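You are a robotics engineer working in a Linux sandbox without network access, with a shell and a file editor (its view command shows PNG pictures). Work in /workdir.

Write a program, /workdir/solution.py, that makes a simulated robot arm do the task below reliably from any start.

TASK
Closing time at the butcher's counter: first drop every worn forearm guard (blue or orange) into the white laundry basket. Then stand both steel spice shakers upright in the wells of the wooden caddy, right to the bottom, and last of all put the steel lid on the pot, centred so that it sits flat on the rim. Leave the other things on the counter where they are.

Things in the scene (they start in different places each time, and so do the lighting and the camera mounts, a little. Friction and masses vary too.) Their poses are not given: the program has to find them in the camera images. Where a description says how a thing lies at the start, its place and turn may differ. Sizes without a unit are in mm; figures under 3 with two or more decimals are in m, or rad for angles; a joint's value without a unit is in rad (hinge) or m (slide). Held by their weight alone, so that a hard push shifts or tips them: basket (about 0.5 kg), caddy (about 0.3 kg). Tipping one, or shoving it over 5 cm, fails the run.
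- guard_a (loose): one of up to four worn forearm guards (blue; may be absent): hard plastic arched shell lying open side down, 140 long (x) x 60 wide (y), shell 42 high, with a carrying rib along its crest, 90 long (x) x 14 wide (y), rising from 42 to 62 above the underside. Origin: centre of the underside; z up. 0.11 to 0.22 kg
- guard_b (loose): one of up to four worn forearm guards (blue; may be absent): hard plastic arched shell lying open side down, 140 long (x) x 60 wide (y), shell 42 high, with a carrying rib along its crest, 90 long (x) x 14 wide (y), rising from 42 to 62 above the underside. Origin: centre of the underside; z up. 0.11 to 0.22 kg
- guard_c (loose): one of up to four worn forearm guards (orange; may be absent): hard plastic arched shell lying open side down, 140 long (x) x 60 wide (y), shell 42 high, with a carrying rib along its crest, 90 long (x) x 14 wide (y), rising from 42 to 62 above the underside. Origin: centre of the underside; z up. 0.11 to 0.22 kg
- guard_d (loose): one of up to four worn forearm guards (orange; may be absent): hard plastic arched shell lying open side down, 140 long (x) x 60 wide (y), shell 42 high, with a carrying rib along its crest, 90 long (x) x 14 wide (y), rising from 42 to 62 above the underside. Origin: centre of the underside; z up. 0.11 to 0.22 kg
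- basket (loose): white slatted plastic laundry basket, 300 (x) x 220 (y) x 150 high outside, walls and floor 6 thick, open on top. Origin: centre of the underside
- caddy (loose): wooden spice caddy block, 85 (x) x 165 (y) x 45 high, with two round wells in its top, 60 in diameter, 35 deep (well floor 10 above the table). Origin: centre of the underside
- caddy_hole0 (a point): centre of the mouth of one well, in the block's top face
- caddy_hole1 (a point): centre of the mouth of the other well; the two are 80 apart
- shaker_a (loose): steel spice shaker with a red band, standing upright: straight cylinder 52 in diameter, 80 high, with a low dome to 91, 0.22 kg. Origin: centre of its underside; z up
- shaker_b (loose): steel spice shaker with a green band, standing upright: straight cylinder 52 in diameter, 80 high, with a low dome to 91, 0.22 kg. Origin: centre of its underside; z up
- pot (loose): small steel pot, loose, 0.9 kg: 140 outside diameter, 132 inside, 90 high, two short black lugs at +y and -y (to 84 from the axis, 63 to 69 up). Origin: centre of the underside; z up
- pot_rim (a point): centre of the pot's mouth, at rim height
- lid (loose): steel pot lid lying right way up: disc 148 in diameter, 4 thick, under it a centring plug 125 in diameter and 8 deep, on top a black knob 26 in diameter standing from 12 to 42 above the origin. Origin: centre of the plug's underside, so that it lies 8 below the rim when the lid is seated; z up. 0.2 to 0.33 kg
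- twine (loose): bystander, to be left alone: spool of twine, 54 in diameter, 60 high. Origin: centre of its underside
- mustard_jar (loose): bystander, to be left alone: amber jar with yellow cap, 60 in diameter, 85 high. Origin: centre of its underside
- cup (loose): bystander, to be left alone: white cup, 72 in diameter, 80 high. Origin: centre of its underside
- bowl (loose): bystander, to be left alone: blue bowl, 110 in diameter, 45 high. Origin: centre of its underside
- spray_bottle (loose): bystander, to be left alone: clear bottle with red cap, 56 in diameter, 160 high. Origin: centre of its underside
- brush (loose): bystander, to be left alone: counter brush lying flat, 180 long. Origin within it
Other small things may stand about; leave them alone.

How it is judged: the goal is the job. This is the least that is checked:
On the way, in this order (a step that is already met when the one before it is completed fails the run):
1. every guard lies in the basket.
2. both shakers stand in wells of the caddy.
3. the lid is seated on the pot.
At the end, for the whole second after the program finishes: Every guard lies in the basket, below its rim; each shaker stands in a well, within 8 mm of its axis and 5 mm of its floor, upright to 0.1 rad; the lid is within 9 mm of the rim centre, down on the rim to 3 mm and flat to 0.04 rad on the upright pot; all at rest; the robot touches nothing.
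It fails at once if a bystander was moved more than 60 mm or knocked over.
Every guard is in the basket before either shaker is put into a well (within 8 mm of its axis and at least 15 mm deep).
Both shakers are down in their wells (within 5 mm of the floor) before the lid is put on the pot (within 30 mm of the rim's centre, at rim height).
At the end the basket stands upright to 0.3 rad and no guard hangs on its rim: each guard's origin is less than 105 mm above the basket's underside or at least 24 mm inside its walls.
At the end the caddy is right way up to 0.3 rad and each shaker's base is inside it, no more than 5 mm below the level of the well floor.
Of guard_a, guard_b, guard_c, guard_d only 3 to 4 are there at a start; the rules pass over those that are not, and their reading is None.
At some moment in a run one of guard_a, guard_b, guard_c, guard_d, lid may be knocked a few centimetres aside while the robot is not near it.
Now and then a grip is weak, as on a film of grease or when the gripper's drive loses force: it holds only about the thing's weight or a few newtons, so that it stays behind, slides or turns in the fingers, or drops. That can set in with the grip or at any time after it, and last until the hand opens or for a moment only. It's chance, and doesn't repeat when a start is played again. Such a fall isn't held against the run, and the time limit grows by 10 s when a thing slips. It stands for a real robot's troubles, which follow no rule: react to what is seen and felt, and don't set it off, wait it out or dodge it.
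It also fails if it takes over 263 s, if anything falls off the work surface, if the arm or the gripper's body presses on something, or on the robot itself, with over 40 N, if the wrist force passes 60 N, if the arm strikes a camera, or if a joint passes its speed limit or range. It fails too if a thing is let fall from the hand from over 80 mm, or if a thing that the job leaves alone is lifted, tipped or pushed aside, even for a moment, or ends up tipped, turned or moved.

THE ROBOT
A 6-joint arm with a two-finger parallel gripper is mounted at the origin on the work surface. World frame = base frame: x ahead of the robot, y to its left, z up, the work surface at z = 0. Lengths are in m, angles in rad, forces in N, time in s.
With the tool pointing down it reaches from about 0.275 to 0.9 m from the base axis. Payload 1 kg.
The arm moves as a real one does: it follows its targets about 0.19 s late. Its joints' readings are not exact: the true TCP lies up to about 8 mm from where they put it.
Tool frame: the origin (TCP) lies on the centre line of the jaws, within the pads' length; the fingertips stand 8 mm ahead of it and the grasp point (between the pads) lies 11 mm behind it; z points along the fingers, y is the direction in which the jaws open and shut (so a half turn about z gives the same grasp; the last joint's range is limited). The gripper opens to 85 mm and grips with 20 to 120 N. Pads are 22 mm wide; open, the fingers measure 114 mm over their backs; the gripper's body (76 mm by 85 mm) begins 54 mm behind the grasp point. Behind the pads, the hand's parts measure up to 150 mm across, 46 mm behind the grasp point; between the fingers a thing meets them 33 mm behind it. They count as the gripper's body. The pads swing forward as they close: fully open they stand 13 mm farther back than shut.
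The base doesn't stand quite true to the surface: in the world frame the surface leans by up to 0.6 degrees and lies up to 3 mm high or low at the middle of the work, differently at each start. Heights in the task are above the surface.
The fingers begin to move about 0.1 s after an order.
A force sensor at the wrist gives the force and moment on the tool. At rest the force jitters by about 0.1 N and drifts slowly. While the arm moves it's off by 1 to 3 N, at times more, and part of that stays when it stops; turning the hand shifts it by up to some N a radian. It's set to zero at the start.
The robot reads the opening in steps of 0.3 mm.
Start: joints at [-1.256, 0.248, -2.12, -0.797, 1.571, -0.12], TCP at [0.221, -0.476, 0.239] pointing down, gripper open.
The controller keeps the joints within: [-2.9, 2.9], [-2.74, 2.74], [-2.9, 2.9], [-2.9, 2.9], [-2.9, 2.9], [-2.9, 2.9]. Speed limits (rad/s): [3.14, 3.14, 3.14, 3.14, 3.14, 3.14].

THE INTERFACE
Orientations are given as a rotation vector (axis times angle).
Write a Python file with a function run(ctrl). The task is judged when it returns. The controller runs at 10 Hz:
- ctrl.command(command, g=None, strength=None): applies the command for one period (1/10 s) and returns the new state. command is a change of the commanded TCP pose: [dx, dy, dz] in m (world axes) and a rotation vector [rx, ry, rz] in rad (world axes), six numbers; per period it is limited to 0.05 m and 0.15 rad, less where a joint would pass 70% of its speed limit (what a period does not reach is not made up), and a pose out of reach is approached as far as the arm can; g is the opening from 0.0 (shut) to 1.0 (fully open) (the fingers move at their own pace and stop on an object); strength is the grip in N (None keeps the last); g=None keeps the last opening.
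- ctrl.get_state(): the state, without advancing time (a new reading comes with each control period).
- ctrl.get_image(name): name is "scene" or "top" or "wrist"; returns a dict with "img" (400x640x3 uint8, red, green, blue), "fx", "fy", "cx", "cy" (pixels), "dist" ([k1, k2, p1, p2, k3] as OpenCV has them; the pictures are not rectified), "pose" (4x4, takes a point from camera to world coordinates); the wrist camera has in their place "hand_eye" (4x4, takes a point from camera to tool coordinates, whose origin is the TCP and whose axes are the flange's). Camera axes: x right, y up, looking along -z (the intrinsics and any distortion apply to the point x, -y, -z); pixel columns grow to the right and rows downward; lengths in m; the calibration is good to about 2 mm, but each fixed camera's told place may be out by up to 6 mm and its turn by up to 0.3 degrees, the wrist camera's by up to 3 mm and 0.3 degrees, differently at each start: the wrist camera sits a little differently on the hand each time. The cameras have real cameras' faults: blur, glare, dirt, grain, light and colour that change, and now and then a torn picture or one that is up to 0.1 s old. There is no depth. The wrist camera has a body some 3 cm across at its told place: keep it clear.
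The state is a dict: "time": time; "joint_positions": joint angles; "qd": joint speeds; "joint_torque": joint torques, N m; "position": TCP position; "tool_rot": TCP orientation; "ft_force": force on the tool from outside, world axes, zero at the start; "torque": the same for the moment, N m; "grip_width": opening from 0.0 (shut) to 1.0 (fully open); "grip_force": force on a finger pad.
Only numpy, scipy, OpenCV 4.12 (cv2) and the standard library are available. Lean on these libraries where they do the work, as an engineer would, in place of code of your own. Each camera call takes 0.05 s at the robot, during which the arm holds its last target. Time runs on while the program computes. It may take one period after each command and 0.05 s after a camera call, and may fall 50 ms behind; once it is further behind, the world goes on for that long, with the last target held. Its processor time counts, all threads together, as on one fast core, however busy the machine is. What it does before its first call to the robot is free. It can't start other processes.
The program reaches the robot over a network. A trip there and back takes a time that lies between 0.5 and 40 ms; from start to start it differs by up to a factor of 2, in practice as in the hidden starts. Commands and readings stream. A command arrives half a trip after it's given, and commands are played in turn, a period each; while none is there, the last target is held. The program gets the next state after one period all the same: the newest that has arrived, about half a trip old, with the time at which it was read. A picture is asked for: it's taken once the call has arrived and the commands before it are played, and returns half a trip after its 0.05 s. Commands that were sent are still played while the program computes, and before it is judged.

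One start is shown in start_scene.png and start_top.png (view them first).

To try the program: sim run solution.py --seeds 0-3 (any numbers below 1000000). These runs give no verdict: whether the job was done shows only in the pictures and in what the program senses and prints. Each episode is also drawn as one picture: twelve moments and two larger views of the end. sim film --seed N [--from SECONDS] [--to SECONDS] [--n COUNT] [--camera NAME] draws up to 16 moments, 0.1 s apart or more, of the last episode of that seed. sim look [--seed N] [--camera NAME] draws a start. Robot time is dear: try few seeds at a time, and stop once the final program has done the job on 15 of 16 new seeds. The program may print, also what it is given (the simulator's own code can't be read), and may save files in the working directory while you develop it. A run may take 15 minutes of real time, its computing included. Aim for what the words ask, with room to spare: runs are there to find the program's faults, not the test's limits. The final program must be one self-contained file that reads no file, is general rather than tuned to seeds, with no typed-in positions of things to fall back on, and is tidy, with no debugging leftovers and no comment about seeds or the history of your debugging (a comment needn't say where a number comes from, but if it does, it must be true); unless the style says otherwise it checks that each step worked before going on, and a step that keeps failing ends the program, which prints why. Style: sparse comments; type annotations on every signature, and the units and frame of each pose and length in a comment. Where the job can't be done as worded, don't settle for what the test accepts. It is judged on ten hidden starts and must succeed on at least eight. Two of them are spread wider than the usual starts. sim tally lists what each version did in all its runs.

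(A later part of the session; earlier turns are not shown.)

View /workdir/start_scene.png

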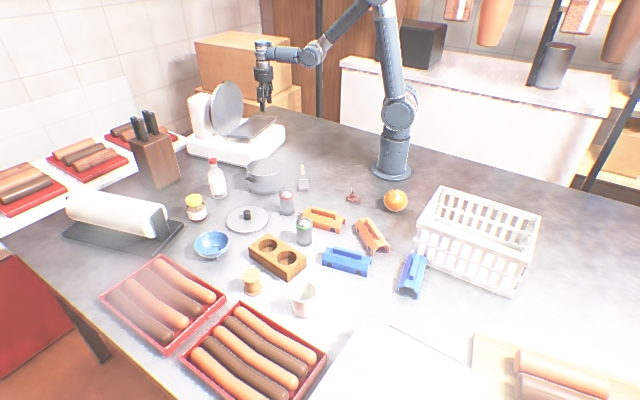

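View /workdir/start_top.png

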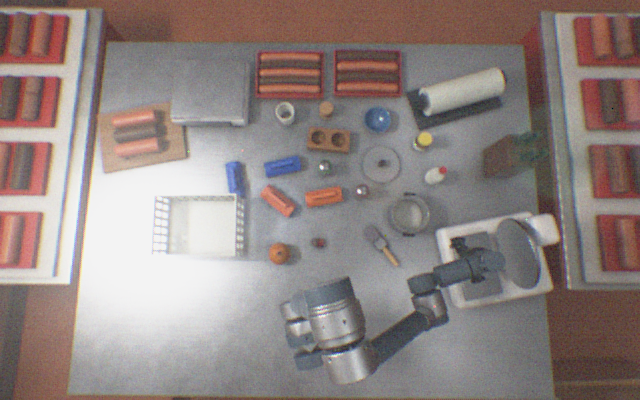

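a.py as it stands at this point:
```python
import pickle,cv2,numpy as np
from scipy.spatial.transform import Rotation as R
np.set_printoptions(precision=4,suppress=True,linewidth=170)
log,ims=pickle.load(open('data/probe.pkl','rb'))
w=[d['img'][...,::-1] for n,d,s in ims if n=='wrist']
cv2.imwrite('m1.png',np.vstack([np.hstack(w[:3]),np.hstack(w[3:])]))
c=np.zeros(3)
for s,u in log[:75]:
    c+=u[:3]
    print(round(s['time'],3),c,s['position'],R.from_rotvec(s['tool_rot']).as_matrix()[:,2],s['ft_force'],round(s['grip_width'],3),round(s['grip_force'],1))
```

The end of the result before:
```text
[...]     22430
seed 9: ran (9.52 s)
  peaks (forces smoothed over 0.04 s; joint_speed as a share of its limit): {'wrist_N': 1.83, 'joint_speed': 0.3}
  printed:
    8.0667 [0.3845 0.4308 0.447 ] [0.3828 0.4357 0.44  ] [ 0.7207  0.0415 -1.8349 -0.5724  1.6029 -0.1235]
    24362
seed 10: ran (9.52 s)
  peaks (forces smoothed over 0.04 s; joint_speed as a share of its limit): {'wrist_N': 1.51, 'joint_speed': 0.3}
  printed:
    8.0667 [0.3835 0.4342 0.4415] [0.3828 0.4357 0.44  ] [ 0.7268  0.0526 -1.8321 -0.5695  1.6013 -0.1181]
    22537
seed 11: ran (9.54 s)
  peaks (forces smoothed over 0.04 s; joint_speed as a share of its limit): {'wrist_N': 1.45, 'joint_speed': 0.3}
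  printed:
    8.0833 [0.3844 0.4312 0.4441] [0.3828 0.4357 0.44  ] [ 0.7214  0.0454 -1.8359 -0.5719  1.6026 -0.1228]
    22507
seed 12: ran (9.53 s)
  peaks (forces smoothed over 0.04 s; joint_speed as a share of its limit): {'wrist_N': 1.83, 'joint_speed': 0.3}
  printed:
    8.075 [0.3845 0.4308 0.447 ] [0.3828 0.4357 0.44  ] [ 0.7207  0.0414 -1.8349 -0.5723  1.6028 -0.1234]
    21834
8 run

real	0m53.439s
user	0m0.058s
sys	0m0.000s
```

```bash
cd /workdir/data; i=5; for k in 22342 22498 19754 22430 24362 22537 22507 21834; do mv sv_$k.pkl s$i.pkl; i=$((i+1)); done; cd ..; cat > a.py <<'E'
import pickle,cv2,numpy as np
for o,ss in (('m1.png',(5,6,7,8)),('m2.png',(9,10,11,12))):
  rows=[]
  for s in ss:
    ims=pickle.load(open(f'data/s{s}.pkl','rb'))
    rows.append(np.hstack([cv2.resize(np.median([d['img'] for d in ds],0).astype('u1')[...,::-1],None,fx=.78,fy=.78,interpolation=cv2.INTER_AREA) for n,ds,st in ims[2:][::-1]]))
    print(s,[[round(float(np.abs(ds[0]['img'].astype(int)-d['img']).mean()),1) for d in ds[1:]] for n,ds,st in ims], ims[2][1][0]['hand_eye'][:3,3], ims[2][1][0]['fx'])
  cv2.imwrite(o,np.vstack(rows))
E
python3 a.py
```

View /workdir/m1.png

View /workdir/m2.png

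```text
5 [[4.3, 1.4], [9.3, 9.1], [3.8, 8.9], [2.7, 6.3], [2.8, 4.0], [8.0, 9.0]] [ 0.08001583 -0.02102876 -0.13489422] 460.33
6 [[6.1, 5.9], [2.8, 2.8], [8.3, 5.9], [6.6, 8.5], [7.4, 7.6], [5.6, 4.8]] [ 0.08000862 -0.0210293  -0.13489849] 460.33
7 [[5.2, 5.4], [1.7, 1.3], [2.7, 2.7], [3.0, 2.7], [2.9, 2.6], [2.6, 7.4]] [ 0.08000454 -0.0210285  -0.13489371] 460.33
8 [[7.4, 14.2], [0.8, 0.8], [8.0, 8.1], [4.4, 2.5], [2.6, 2.5], [2.4, 2.4]] [ 0.08001548 -0.02102812 -0.13489002] 460.33
9 [[9.8, 9.8], [2.0, 2.0], [4.4, 6.8], [10.0, 2.6], [2.9, 2.7], [2.7, 2.6]] [ 0.08001186 -0.02102856 -0.13489337] 460.33
10 [[2.4, 2.3], [1.9, 1.9], [2.4, 2.6], [2.4, 2.5], [19.2, 12.7], [2.4, 2.8]] [ 0.08000922 -0.02102957 -0.13490015] 460.33
11 [[20.3, 14.7], [1.0, 1.0], [3.2, 3.2], [9.0, 5.6], [4.3, 6.2], [2.9, 2.8]] [ 0.08001121 -0.02102759 -0.13488703] 460.33
12 [[3.5, 2.4], [1.9, 1.4], [12.9, 7.5], [11.8, 7.5], [15.9, 16.2], [12.4, 6.5]] [ 0.08001423 -0.02102959 -0.13489972] 460.33
```

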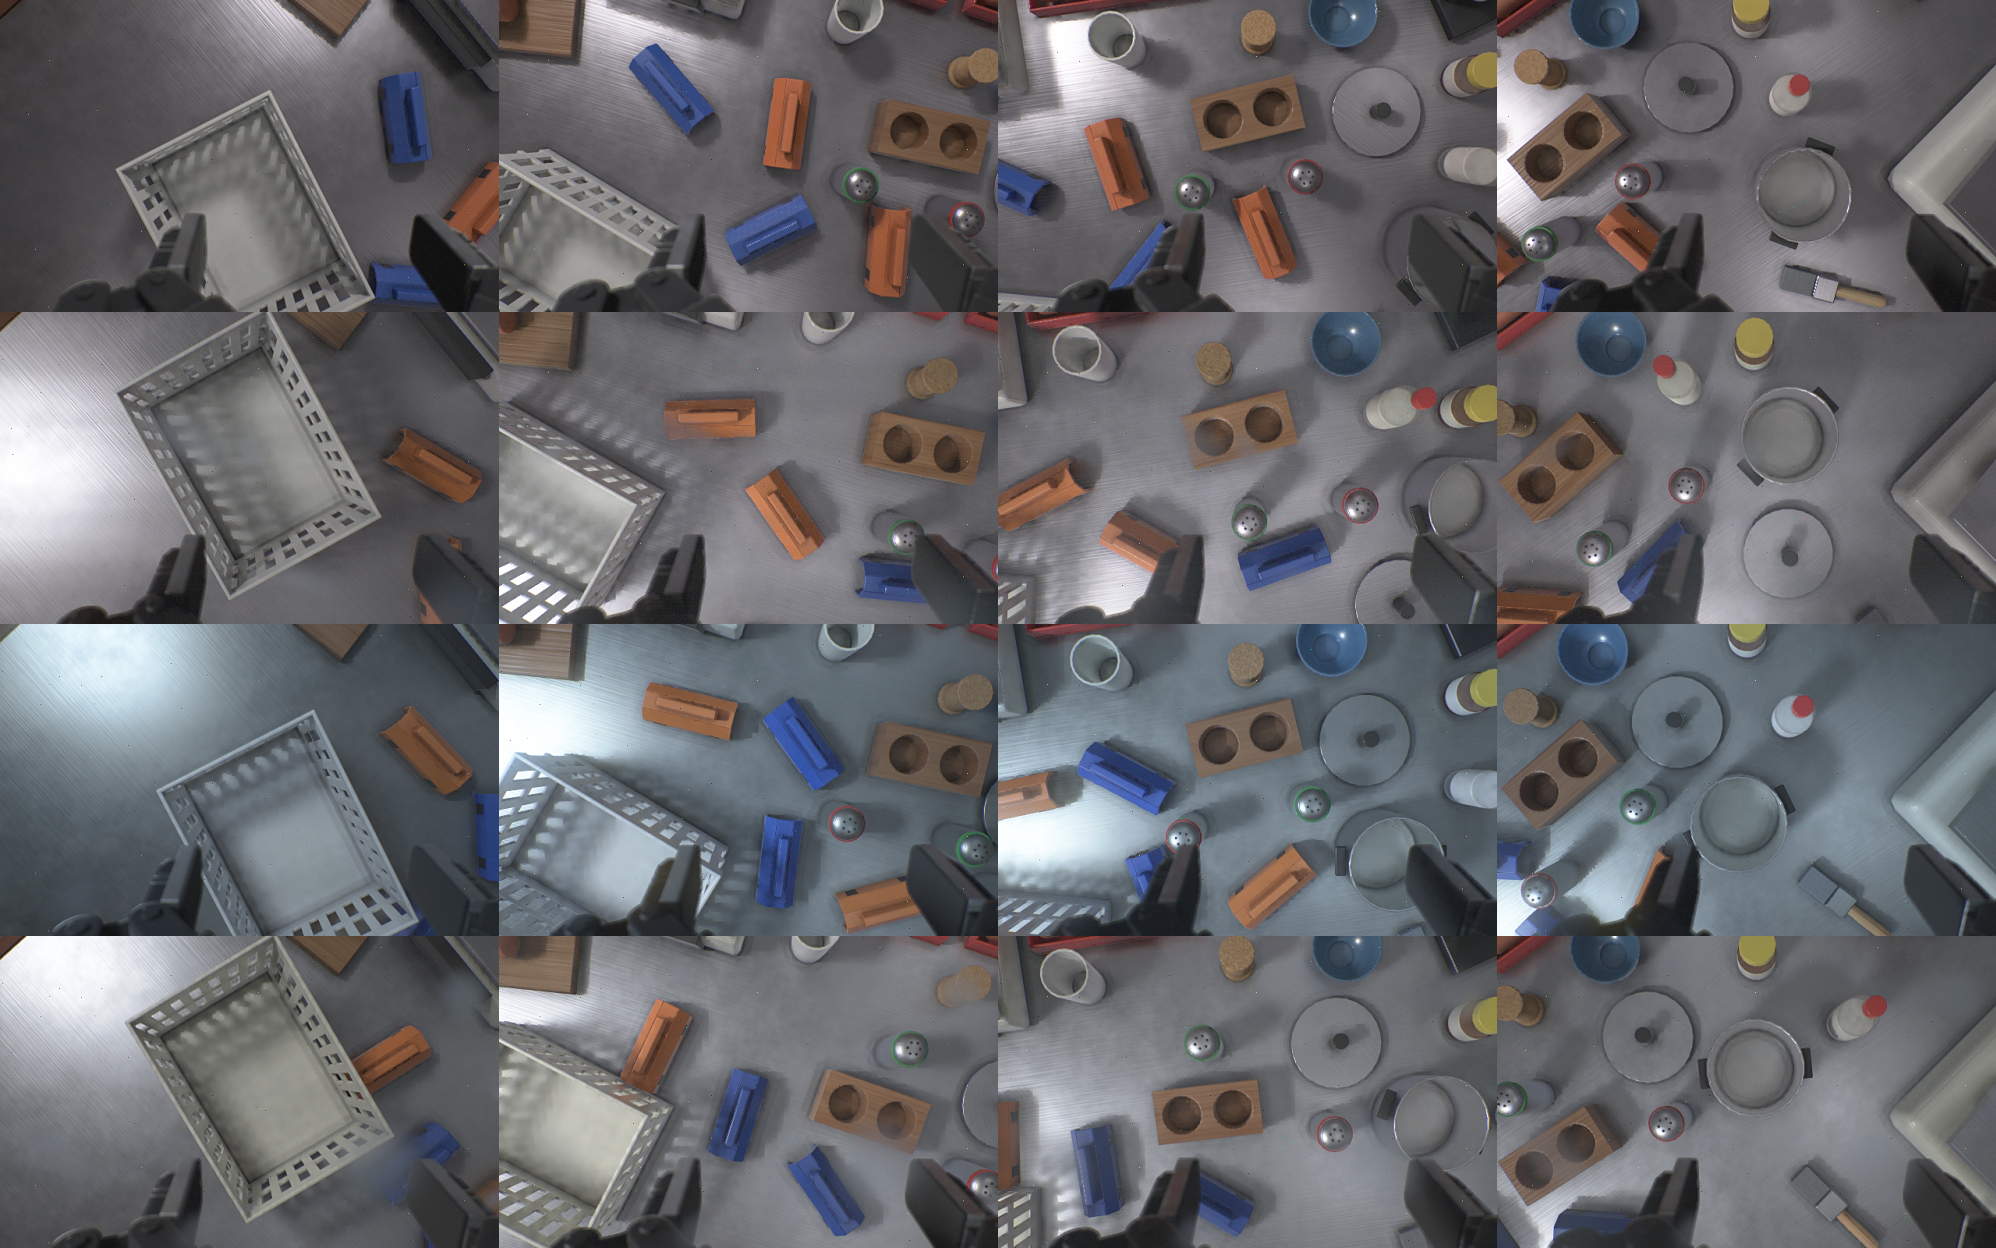

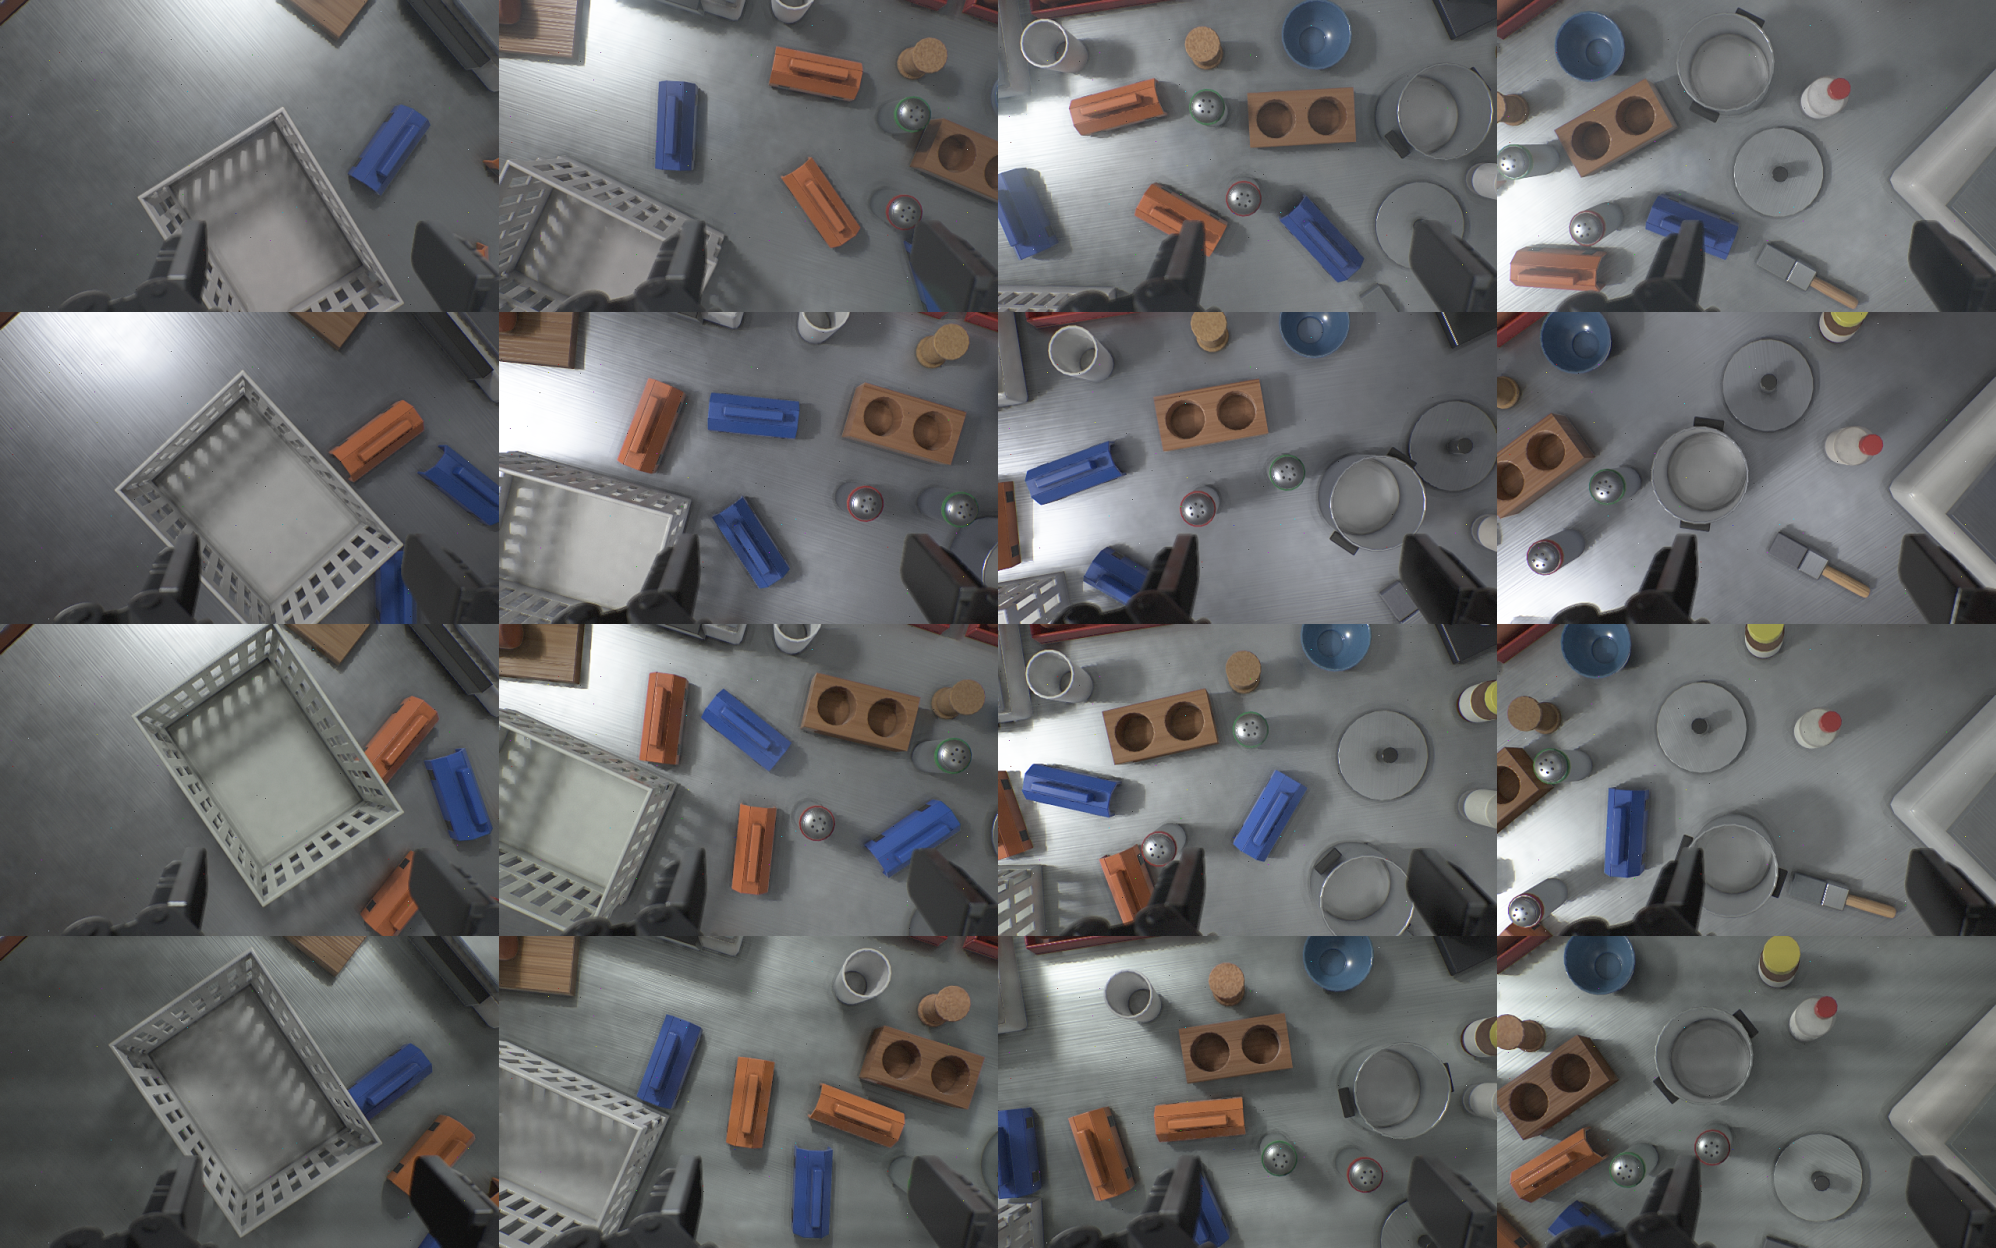

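```bash
cd /workdir; cat > vis.py <<'E'
from __future__ import annotations
import cv2, numpy as np
from scipy.spatial.transform import Rotation
cv2.setNumThreads(1)
class View:
    def __init__(self, shots, state):
        d=shots[0]; a,b,c=(s['img'] for s in shots)
        img=np.maximum(np.minimum(a,b),np.minimum(np.maximum(a,b),c))
        self.K=np.array([[d['fx'],0,d['cx']],[0,d['fy'],d['cy']],[0,0,1.]])
        img=cv2.undistort(img,self.K,np.asarray(d['dist'],float))
        self.valid=np.zeros(img.shape[:2],np.float32); self.valid[5:-5,7:-7]=1
        self.wrist='hand_eye' in d
        if self.wrist:
            T=np.eye(4); T[:3,:3]=Rotation.from_rotvec(state['tool_rot']).as_matrix(); T[:3,3]=state['position']
            self.tool=T
            pose=T@d['hand_eye']
        else: pose=np.array(d['pose'])
        self.eye=pose[:3,3]
        self.P=self.K@np.linalg.inv(pose@np.diag([1,-1,-1,1.]))[:3]
        self.raw=img
        if self.wrist:
            for part in hand_parts(state['grip_width']*.085):
                px=self.project(part@T[:3,:3].T+T[:3,3])
                hull=cv2.convexHull(px.astype(np.int32))
                cv2.fillConvexPoly(self.valid,hull,0); cv2.polylines(self.valid,[hull],True,0,24)
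        f=img.astype(np.float32)
        s=f[::6,::6][self.valid[::6,::6]>0]; s=s[(s.max(1)<235)&(s.min(1)>15)]
        s=s[s.min(1)>.6*s.max(1)]
        tint=np.median(s/s.mean(1,keepdims=True),0)
        self.img=f/tint.astype(np.float32)*np.float32(110/np.median(s))
    def project(self,p):
        q=p@self.P[:,:3].T+self.P[:,3]
        return q[...,:2]/np.maximum(q[...,2:],1e-3)
    def plan(self,img,grid,z):
        H=self.P@np.array([[grid.step,0,grid.x0],[0,grid.step,grid.y0],[0,0,z],[0,0,1.]])
        return cv2.warpPerspective(img,H,grid.size,flags=cv2.INTER_LINEAR|cv2.WARP_INVERSE_MAP)
def hand_parts(w):
    h=w/2; back=.013*(w/.085)**2.5
    def box(x,yz,s): return np.array([(a,s*y,z) for a in (-x,x) for y,z in yz])
    out=[]
    for s in (-1,1):
        out.append(box(.011,[(h,.008-back),(h+.008,.008-back),(h,-.032-back),(h+.015,-.032-back)],s))
        out.append(box(.014,[(h,-.028-back),(h+.015,-.028-back),(h+.033,-.040-back),(h+.033,-.052-back),(h,-.045-back)],s))
        out.append(box(.0195,[(h+.002,-.034-back),(h+.014,-.034-back),(.02,-.09),(.005,-.09)],s))
    return out
class Grid:
    def __init__(s,x0,x1,y0,y1,step):
        s.x0,s.y0,s.step=x0,y0,step; s.size=(round((x1-x0)/step)+1,round((y1-y0)/step)+1)
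    def xy(s,col,row): return np.array([s.x0+col*s.step,s.y0+row*s.step])
def edge_field(img,sigma=1.,floor=.012):
    l=cv2.GaussianBlur(np.log(img+15),(0,0),sigma)
    gx=cv2.Sobel(l,-1,1,0,scale=1/8); gy=cv2.Sobel(l,-1,0,1,scale=1/8)
    m=np.full((1,3),1/3,np.float32)
    xx,yy,xy=(cv2.transform(v,m) for v in (gx*gx,gy*gy,gx*gy))
    e=xx+yy
    k=1/(np.sqrt(e+1e-9)*np.sqrt(e+2*cv2.blur(e,(9,9))+floor**2))
    return np.dstack([(xx-yy)*k,2*xy*k])
E
cat > a.py <<'E'
import pickle,cv2,numpy as np,time
from vis import *
def load(s): return [View(ds,st) for n,ds,st in pickle.load(open(f'data/s{s}.pkl','rb'))]
if __name__=='__main__':
  rows=[]
  G=Grid(.15,.9,-.6,.8,.002)
  for s in (5,6,10,12):
    V=load(s); r=[]
    for z in (.012,.09,.15):
        t=time.time()
        C=0;W=0
        for v in V[2:]:
            w=cv2.erode(v.plan(v.valid,G,z),np.ones((3,3))); C=C+edge_field(v.plan(v.img,G,z),.8)*w[...,None]; W=W+w
        C=C/np.maximum(W,1)[...,None]; print(time.time()-t)
        r.append(cv2.cvtColor(np.clip(np.linalg.norm(C,axis=2)*300,0,255).astype('u1'),cv2.COLOR_GRAY2BGR).transpose(1,0,2)[::-1,::-1])
    rows.append(np.hstack(r))
  cv2.imwrite('m1.png',np.vstack(rows))
  ims=pickle.load(open('data/probe.pkl','rb'))[1]
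  w=[View([d]*3,s) for n,d,s in ims if n=='wrist']
  w=[(v.raw*(.6+.4*v.valid[...,None])+[60,0,0]*(1-v.valid[...,None]))[...,::-1] for v in w]
  cv2.imwrite('m2.png',np.hstack(w[2:5]))
E
python3 a.py
```

View /workdir/m1.png

View /workdir/m2.png

```text
0.10943746566772461
0.10399603843688965
0.10545849800109863
0.08013248443603516
0.08089685440063477
0.08022332191467285
0.08036518096923828
0.08152246475219727
0.08005356788635254
0.07735753059387207
0.08501195907592773
0.16039776802062988
[ WARN:0@2.070] global loadsave.cpp:1063 imwrite_ Unsupported depth image for selected encoder is fallbacked to CV_8U.
```

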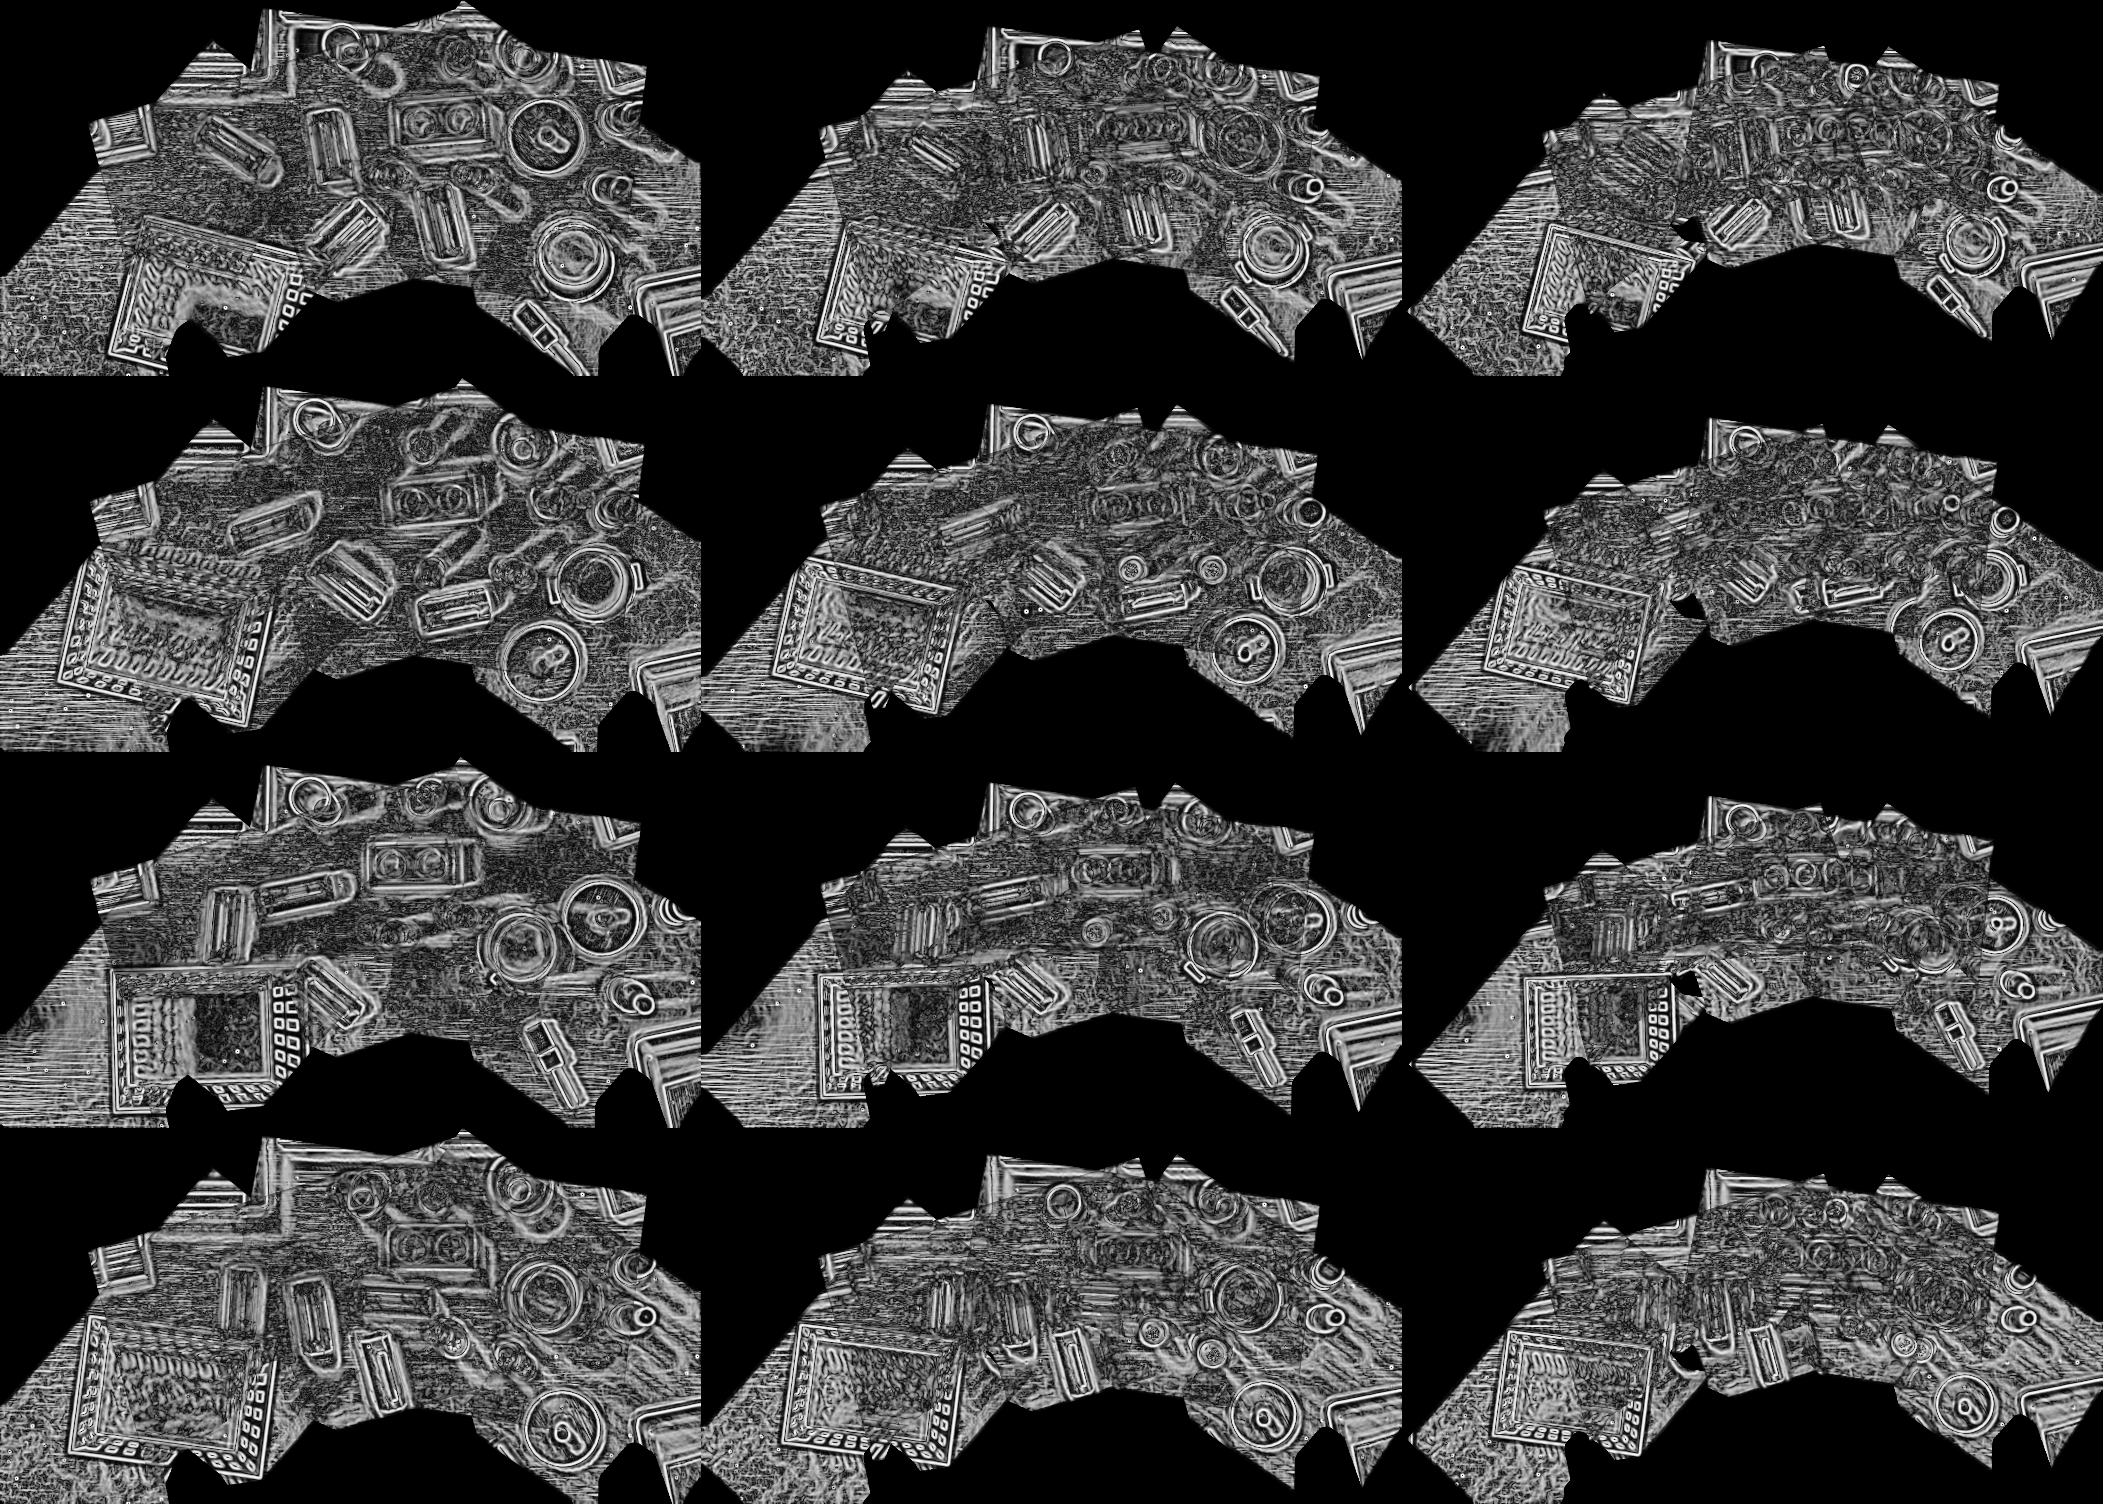

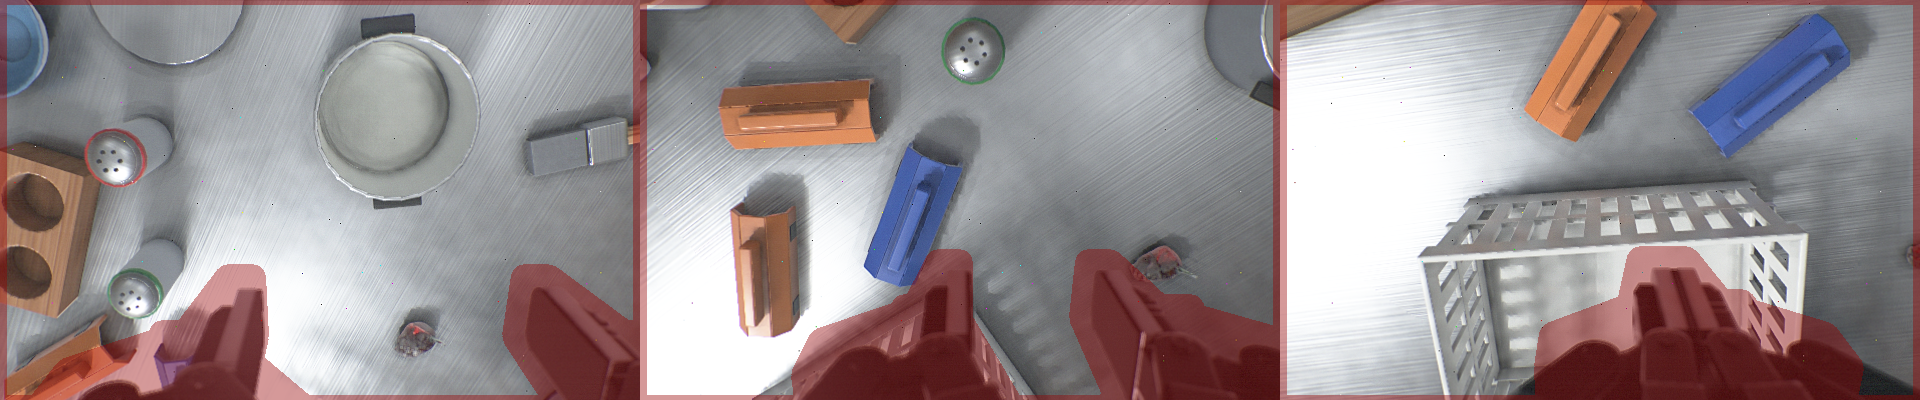

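```bash
cd /workdir; cat > det.py <<'E'
from vis import *
def rot(a): return np.array([[np.cos(a),-np.sin(a)],[np.sin(a),np.cos(a)]])
def offsets(r,step):
    n=int(np.ceil(r/step)); a=np.arange(-n,n+1)*step
    return np.meshgrid(a,a)
def corr(img,k): return cv2.filter2D(img,-1,k.astype(np.float32),borderType=cv2.BORDER_CONSTANT)
def ring(r,step,width=.0015):
    x,y=offsets(r+3*width,step); w=np.exp(-.5*((np.hypot(x,y)-r)/width)**2)
    return w/w.sum(),np.arctan2(y,x)
def disc(r,step):
    x,y=offsets(r,step); w=np.hypot(x,y)<=r
    return w/w.sum()
def pool(maps,grid,slack=.004):
    k=np.ones((2*round(slack/grid.step)+1,)*2,np.uint8)
    return sum(.5*(cv2.dilate(s,k)+s) for s,w in maps)/(sum(w for s,w in maps)+.3)
def ring_map(views,grid,r,z):
    w,a=ring(r,grid.step); maps=[]
    for v in views:
        seen=v.plan(v.valid,grid,z); f=edge_field(v.plan(v.img,grid,z),.7)
        maps.append((corr(f[...,0]*seen,w*np.cos(2*a))+corr(f[...,1]*seen,w*np.sin(2*a)),corr(seen,w)))
    return pool(maps,grid)
def patch_map(views,grid,feat,kernel,z):
    maps=[]
    for v in views:
        seen=v.plan(v.valid,grid,z)
        vis=np.clip(corr(seen,np.abs(kernel)/np.abs(kernel).sum())*4-3,0,1)
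        maps.append((corr(v.plan(feat(v),grid,z),kernel)*vis,vis))
    return pool(maps,grid)
def peaks(m,grid,n,gap):
    m=m.copy();out=[]
    for i in range(n):
        _,s,_,c=cv2.minMaxLoc(m); out.append((grid.xy(*c),s)); cv2.circle(m,c,round(gap/grid.step),-9,-1)
    return out
def ramp(x,a,b): return np.clip((x-a)/(b-a),0,1).astype(np.float32)
def chans(v): return cv2.split(np.log(cv2.GaussianBlur(v.img,(0,0),.7)+10))
def red(v):
    r,g,b=chans(v); return ramp(r-g-1.5*np.abs(g-b),.03,.25)
def green(v):
    r,g,b=chans(v); return ramp(g-np.maximum(r,b),.02,.15)
def orange(v):
    r,g,b=chans(v); return ramp(r-b,.2,.5)*ramp(r-g,.1,.25)
def blue(v):
    r,g,b=chans(v); return ramp(b-r,.2,.5)*ramp(b-g,.1,.3)
def dark(v): return -np.log(v.img.max(2)+15)
def surround(r0,r1,r2,step):
    x,y=offsets(r2,step); d=np.hypot(x,y); a=d<=r0; b=(d>=r1)&(d<=r2)
    return a/a.sum()-b/b.sum()
def band(step):
    x,y=offsets(.036,step); d=np.hypot(x,y); a=np.abs(d-.026)<.002; b=d<.018; c=(d>.032)&(d<.036)
    return a/a.sum()-b/b.sum()-.5*c/c.sum()
def guard_map(views,grid,feat):
    seen=[v.plan(v.valid,grid,.025) for v in views]
    m=sum(v.plan(feat(v),grid,.025)*s for v,s in zip(views,seen))/(sum(seen)+1e-3)
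    x,y=offsets(.1,grid.step); out=[]; yaws=np.arange(0,np.pi,np.pi/24)
    for a in yaws:
        u=np.abs(x*np.cos(a)+y*np.sin(a)); w=np.abs(y*np.cos(a)-x*np.sin(a))
        i=(u<.068)&(w<.028); o=(u<.09)&(w<.05)&~((u<.076)&(w<.036))
        out.append(corr(m,i/i.sum()-1.2*o/o.sum()))
    return np.max(out,0),yaws[np.argmax(out,0)],m
def basket_map(views,grid):
    fs=[];ws=[]
    for v in views:
        s=v.plan(v.valid,grid,.15); fs.append(edge_field(v.plan(v.img,grid,.15),.7)*s[...,None]); ws.append(s)
    f=sum(fs)/(sum(ws)+.3)[...,None]; f0,f1=cv2.split(f)
    x,y=offsets(.19,grid.step); out=[]; yaws=np.arange(0,np.pi,np.pi/60)
    for a in yaws:
        u=np.abs(x*np.cos(a)+y*np.sin(a))-.148; w=np.abs(y*np.cos(a)-x*np.sin(a))-.108
        k=np.exp(-.5*(np.maximum(u,w)/.004)**2); k=k/k.sum()*np.sign(u-w)
        out.append(corr(f0*float(np.cos(2*a))+f1*float(np.sin(2*a)),k))
    return np.max(out,0),yaws[np.argmax(out,0)]
if __name__=='__main__':
  import time
  from a import load
  G=Grid(.15,.9,-.6,.5,.002); G4=Grid(.1,.9,-.6,.85,.004)
  def show(n,m,g,k,gap):
      global t
      print(f'  {n:8s}',' '.join(f'({p[0]:.3f},{p[1]:.3f}) {s:.2f}' for p,s in peaks(m,g,k,gap)),f' t={time.time()-t:.2f}'); t=time.time()
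  for s in range(5,13):
    V=load(s); W=V[2:]; print(s); t=time.time()
    A=V[:1]+W
    knob=patch_map(A,G,dark,surround(.011,.025,.05,G.step),.04)
    show('knob',knob,G,3,.05)
    lid=ring_map(A,G,.074,.012); show('lid',lid,G,3,.05)
    show('pot',ring_map(A,G,.069,.09),G,3,.05)
    wl=ring_map(A,G,.03,.045); show('wells',wl,G,4,.05)
    sh=ring_map(A,G,.026,.075); show('shring',sh,G,4,.05)
    show('red',patch_map(W,G,red,band(G.step),.073),G,2,.05)
    show('green',patch_map(W,G,green,band(G.step),.073),G,2,.05)
    show('orange',guard_map(A,G4,orange)[0],G4,4,.07)
    show('blue',guard_map(A,G4,blue)[0],G4,4,.07)
    show('basket',basket_map(V,G4)[0],G4,3,.03)
E
python3 det.py
```

```text
5
  knob     (0.666,-0.034) 0.60 (0.674,-0.116) 0.55 (0.626,-0.292) 0.47  t=0.30
  lid      (0.630,-0.290) 0.47 (0.402,-0.346) 0.32 (0.798,-0.274) 0.28  t=0.41
  pot      (0.396,-0.344) 0.37 (0.612,-0.286) 0.29 (0.768,-0.264) 0.25  t=0.38
  wells    (0.652,-0.042) 0.56 (0.658,-0.120) 0.53 (0.674,-0.446) 0.36 (0.804,0.102) 0.34  t=0.27
  shring   (0.548,-0.150) 0.47 (0.664,-0.436) 0.45 (0.552,0.016) 0.44 (0.772,-0.116) 0.36  t=0.27
  red      (0.548,-0.150) 0.56 (0.818,0.108) 0.13  t=0.14
  green    (0.550,0.016) 0.62 (0.594,-0.008) 0.08  t=0.13
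  orange   (0.460,-0.080) 0.97 (0.608,0.140) 0.93 (0.656,0.712) 0.67 (0.876,0.028) 0.64  t=0.16
  blue     (0.436,0.116) 0.97 (0.604,0.336) 0.77 (0.488,0.064) 0.33 (0.384,0.168) 0.31  t=0.15
  basket   (0.308,0.388) 0.40 (0.300,0.356) 0.29 (0.292,0.324) 0.23  t=0.42
6
  knob     (0.776,-0.494) 0.55 (0.336,-0.288) 0.49 (0.798,-0.550) 0.47  t=0.21
  lid      (0.328,-0.282) 0.42 (0.494,-0.386) 0.35 (0.790,-0.252) 0.22  t=0.33
  pot      (0.488,-0.384) 0.32 (0.330,-0.278) 0.29 (0.760,-0.258) 0.22  t=0.30
  wells    (0.644,-0.026) 0.50 (0.652,-0.106) 0.47 (0.166,-0.330) 0.33 (0.646,-0.294) 0.31  t=0.29
  shring   (0.632,-0.422) 0.43 (0.514,-0.224) 0.41 (0.514,-0.060) 0.36 (0.160,-0.326) 0.34  t=0.29
  red      (0.510,-0.224) 0.44 (0.818,0.142) 0.11  t=0.15
  green    (0.510,-0.060) 0.44 (0.460,-0.062) 0.07  t=0.14
  orange   (0.484,0.108) 0.93 (0.596,0.264) 0.91 (0.876,0.172) 0.77 (0.876,0.028) 0.73  t=0.19
  blue     (0.436,-0.108) 0.93 (0.448,-0.180) 0.32 (0.412,-0.040) 0.30 (0.784,-0.260) 0.22  t=0.18
  basket   (0.388,0.472) 0.45 (0.380,0.436) 0.30 (0.400,0.516) 0.24  t=0.48
7
  knob     (0.798,-0.550) 0.55 (0.658,-0.022) 0.48 (0.620,-0.264) 0.47  t=0.26
  lid      (0.620,-0.264) 0.45 (0.438,-0.268) 0.36 (0.802,-0.258) 0.30  t=0.33
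  pot      (0.438,-0.260) 0.39 (0.768,-0.248) 0.27 (0.602,-0.260) 0.27  t=0.36
  wells    (0.652,-0.110) 0.54 (0.644,-0.032) 0.54 (0.520,-0.412) 0.35 (0.686,-0.446) 0.33  t=0.29
  shring   (0.538,-0.156) 0.41 (0.756,-0.090) 0.40 (0.664,-0.428) 0.40 (0.518,0.036) 0.40  t=0.28
  red      (0.518,0.032) 0.40 (0.812,0.122) 0.13  t=0.14
  green    (0.538,-0.154) 0.57 (0.588,-0.156) 0.08  t=0.15
  orange   (0.408,-0.080) 0.96 (0.612,0.308) 0.90 (0.876,0.172) 0.74 (0.876,0.028) 0.72  t=0.17
  blue     (0.616,0.124) 0.93 (0.424,0.100) 0.90 (0.808,-0.212) 0.33 (0.656,0.184) 0.32  t=0.17
  basket   (0.348,0.360) 0.38 (0.336,0.304) 0.26 (0.356,0.392) 0.22  t=0.45
8
  knob     (0.644,-0.226) 0.55 (0.798,-0.428) 0.48 (0.572,0.048) 0.44  t=0.27
  lid      (0.646,-0.224) 0.47 (0.512,-0.336) 0.36 (0.814,-0.266) 0.27  t=0.45
  pot      (0.504,-0.336) 0.37 (0.630,-0.220) 0.30 (0.408,0.396) 0.25  t=0.41
  wells    (0.568,0.036) 0.55 (0.566,-0.044) 0.54 (0.484,-0.500) 0.36 (0.646,-0.436) 0.32  t=0.29
  shring   (0.512,-0.186) 0.45 (0.670,-0.018) 0.42 (0.646,-0.436) 0.40 (0.484,-0.486) 0.34  t=0.30
  red      (0.510,-0.186) 0.43 (0.820,0.162) 0.15  t=0.15
  green    (0.668,-0.018) 0.53 (0.666,0.032) 0.07  t=0.15
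  orange   (0.568,0.348) 0.88 (0.876,0.024) 0.75 (0.876,0.164) 0.74 (0.876,-0.148) 0.64  t=0.17
  blue     (0.420,0.016) 0.90 (0.500,0.188) 0.78 (0.472,0.068) 0.32 (0.372,-0.040) 0.30  t=0.13
  basket   (0.404,0.460) 0.36 (0.640,0.660) 0.25 (0.600,0.688) 0.23  t=0.43
9
  knob     (0.434,-0.336) 0.44 (0.784,-0.506) 0.42 (0.658,-0.120) 0.41  t=0.26
  lid      (0.436,-0.334) 0.43 (0.616,-0.356) 0.29 (0.770,-0.216) 0.25  t=0.46
  pot      (0.614,-0.358) 0.34 (0.434,-0.334) 0.27 (0.746,-0.218) 0.21  t=0.44
  wells    (0.640,-0.122) 0.52 (0.634,-0.202) 0.49 (0.722,-0.544) 0.43 (0.496,-0.446) 0.31  t=0.28
  shring   (0.532,-0.056) 0.40 (0.710,-0.532) 0.40 (0.632,-0.194) 0.37 (0.670,-0.024) 0.34  t=0.28
  red      (0.530,-0.056) 0.41 (0.814,0.078) 0.13  t=0.15
  green    (0.670,-0.024) 0.50 (0.720,-0.026) 0.07  t=0.15
  orange   (0.700,0.124) 0.90 (0.504,0.052) 0.88 (0.876,0.032) 0.58 (0.876,0.168) 0.53  t=0.18
  blue     (0.440,-0.168) 0.89 (0.552,0.316) 0.70 (0.500,-0.128) 0.34 (0.380,-0.208) 0.32  t=0.16
  basket   (0.320,0.356) 0.39 (0.312,0.304) 0.29 (0.352,0.312) 0.24  t=0.43
10
  knob     (0.798,-0.420) 0.46 (0.682,0.028) 0.46 (0.684,-0.050) 0.45  t=0.25
  lid      (0.566,-0.402) 0.45 (0.506,-0.248) 0.33 (0.812,-0.224) 0.29  t=0.46
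  pot      (0.510,-0.242) 0.44 (0.552,-0.390) 0.34 (0.788,-0.214) 0.25  t=0.41
  wells    (0.674,-0.062) 0.53 (0.672,0.016) 0.53 (0.598,-0.568) 0.48 (0.812,-0.042) 0.33  t=0.26
  shring   (0.540,0.012) 0.46 (0.588,-0.554) 0.45 (0.572,-0.124) 0.42 (0.798,-0.038) 0.34  t=0.20
  red      (0.538,0.012) 0.41 (0.814,0.152) 0.14  t=0.10
  green    (0.572,-0.122) 0.50 (0.544,-0.080) 0.06  t=0.11
  orange   (0.552,0.356) 0.92 (0.876,0.172) 0.80 (0.876,0.028) 0.75 (0.876,-0.148) 0.68  t=0.13
  blue     (0.420,0.148) 0.94 (0.616,0.208) 0.94 (0.628,0.136) 0.34 (0.380,0.088) 0.32  t=0.14
  basket   (0.344,0.412) 0.42 (0.344,0.376) 0.27 (0.636,0.664) 0.22  t=0.41
11
  knob     (0.706,0.022) 0.56 (0.592,-0.294) 0.55 (0.698,0.102) 0.55  t=0.25
  lid      (0.594,-0.292) 0.48 (0.390,-0.216) 0.36 (0.806,-0.258) 0.27  t=0.41
  pot      (0.390,-0.216) 0.37 (0.780,-0.246) 0.27 (0.574,-0.302) 0.26  t=0.41
  wells    (0.692,0.012) 0.54 (0.686,0.092) 0.53 (0.666,-0.468) 0.40 (0.488,-0.432) 0.35  t=0.28
  shring   (0.654,-0.454) 0.49 (0.510,0.072) 0.44 (0.660,-0.086) 0.43 (0.678,0.096) 0.41  t=0.27
  red      (0.508,0.070) 0.47 (0.812,0.090) 0.13  t=0.13
  green    (0.662,-0.086) 0.54 (0.612,-0.084) 0.07  t=0.13
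  orange   (0.432,0.148) 0.73 (0.592,0.344) 0.66 (0.876,0.032) 0.54 (0.876,-0.148) 0.52  t=0.16
  blue     (0.524,-0.096) 0.97 (0.612,0.216) 0.93 (0.588,0.148) 0.34 (0.584,-0.136) 0.33  t=0.16
  basket   (0.412,0.460) 0.32 (0.632,0.664) 0.21 (0.400,0.404) 0.20  t=0.41
12
  knob     (0.676,-0.028) 0.60 (0.676,-0.102) 0.57 (0.302,-0.324) 0.49  t=0.25
  lid      (0.302,-0.324) 0.46 (0.556,-0.288) 0.34 (0.786,-0.252) 0.28  t=0.40
  pot      (0.562,-0.288) 0.37 (0.298,-0.308) 0.31 (0.750,-0.248) 0.25  t=0.39
  wells    (0.660,-0.022) 0.53 (0.660,-0.102) 0.52 (0.634,-0.470) 0.39 (0.522,-0.446) 0.35  t=0.27
  shring   (0.624,-0.462) 0.48 (0.446,-0.222) 0.40 (0.756,-0.064) 0.40 (0.490,-0.100) 0.39  t=0.26
  red      (0.444,-0.224) 0.45 (0.818,0.108) 0.13  t=0.14
  green    (0.488,-0.102) 0.54 (0.530,-0.130) 0.07  t=0.13
  orange   (0.528,0.180) 0.95 (0.560,0.012) 0.93 (0.876,0.036) 0.64 (0.764,0.780) 0.62  t=0.16
  blue     (0.416,0.040) 0.94 (0.552,0.320) 0.91 (0.484,0.064) 0.35 (0.812,-0.232) 0.34  t=0.16
  basket   (0.372,0.464) 0.36 (0.368,0.428) 0.26 (0.612,0.652) 0.22  t=0.41
```

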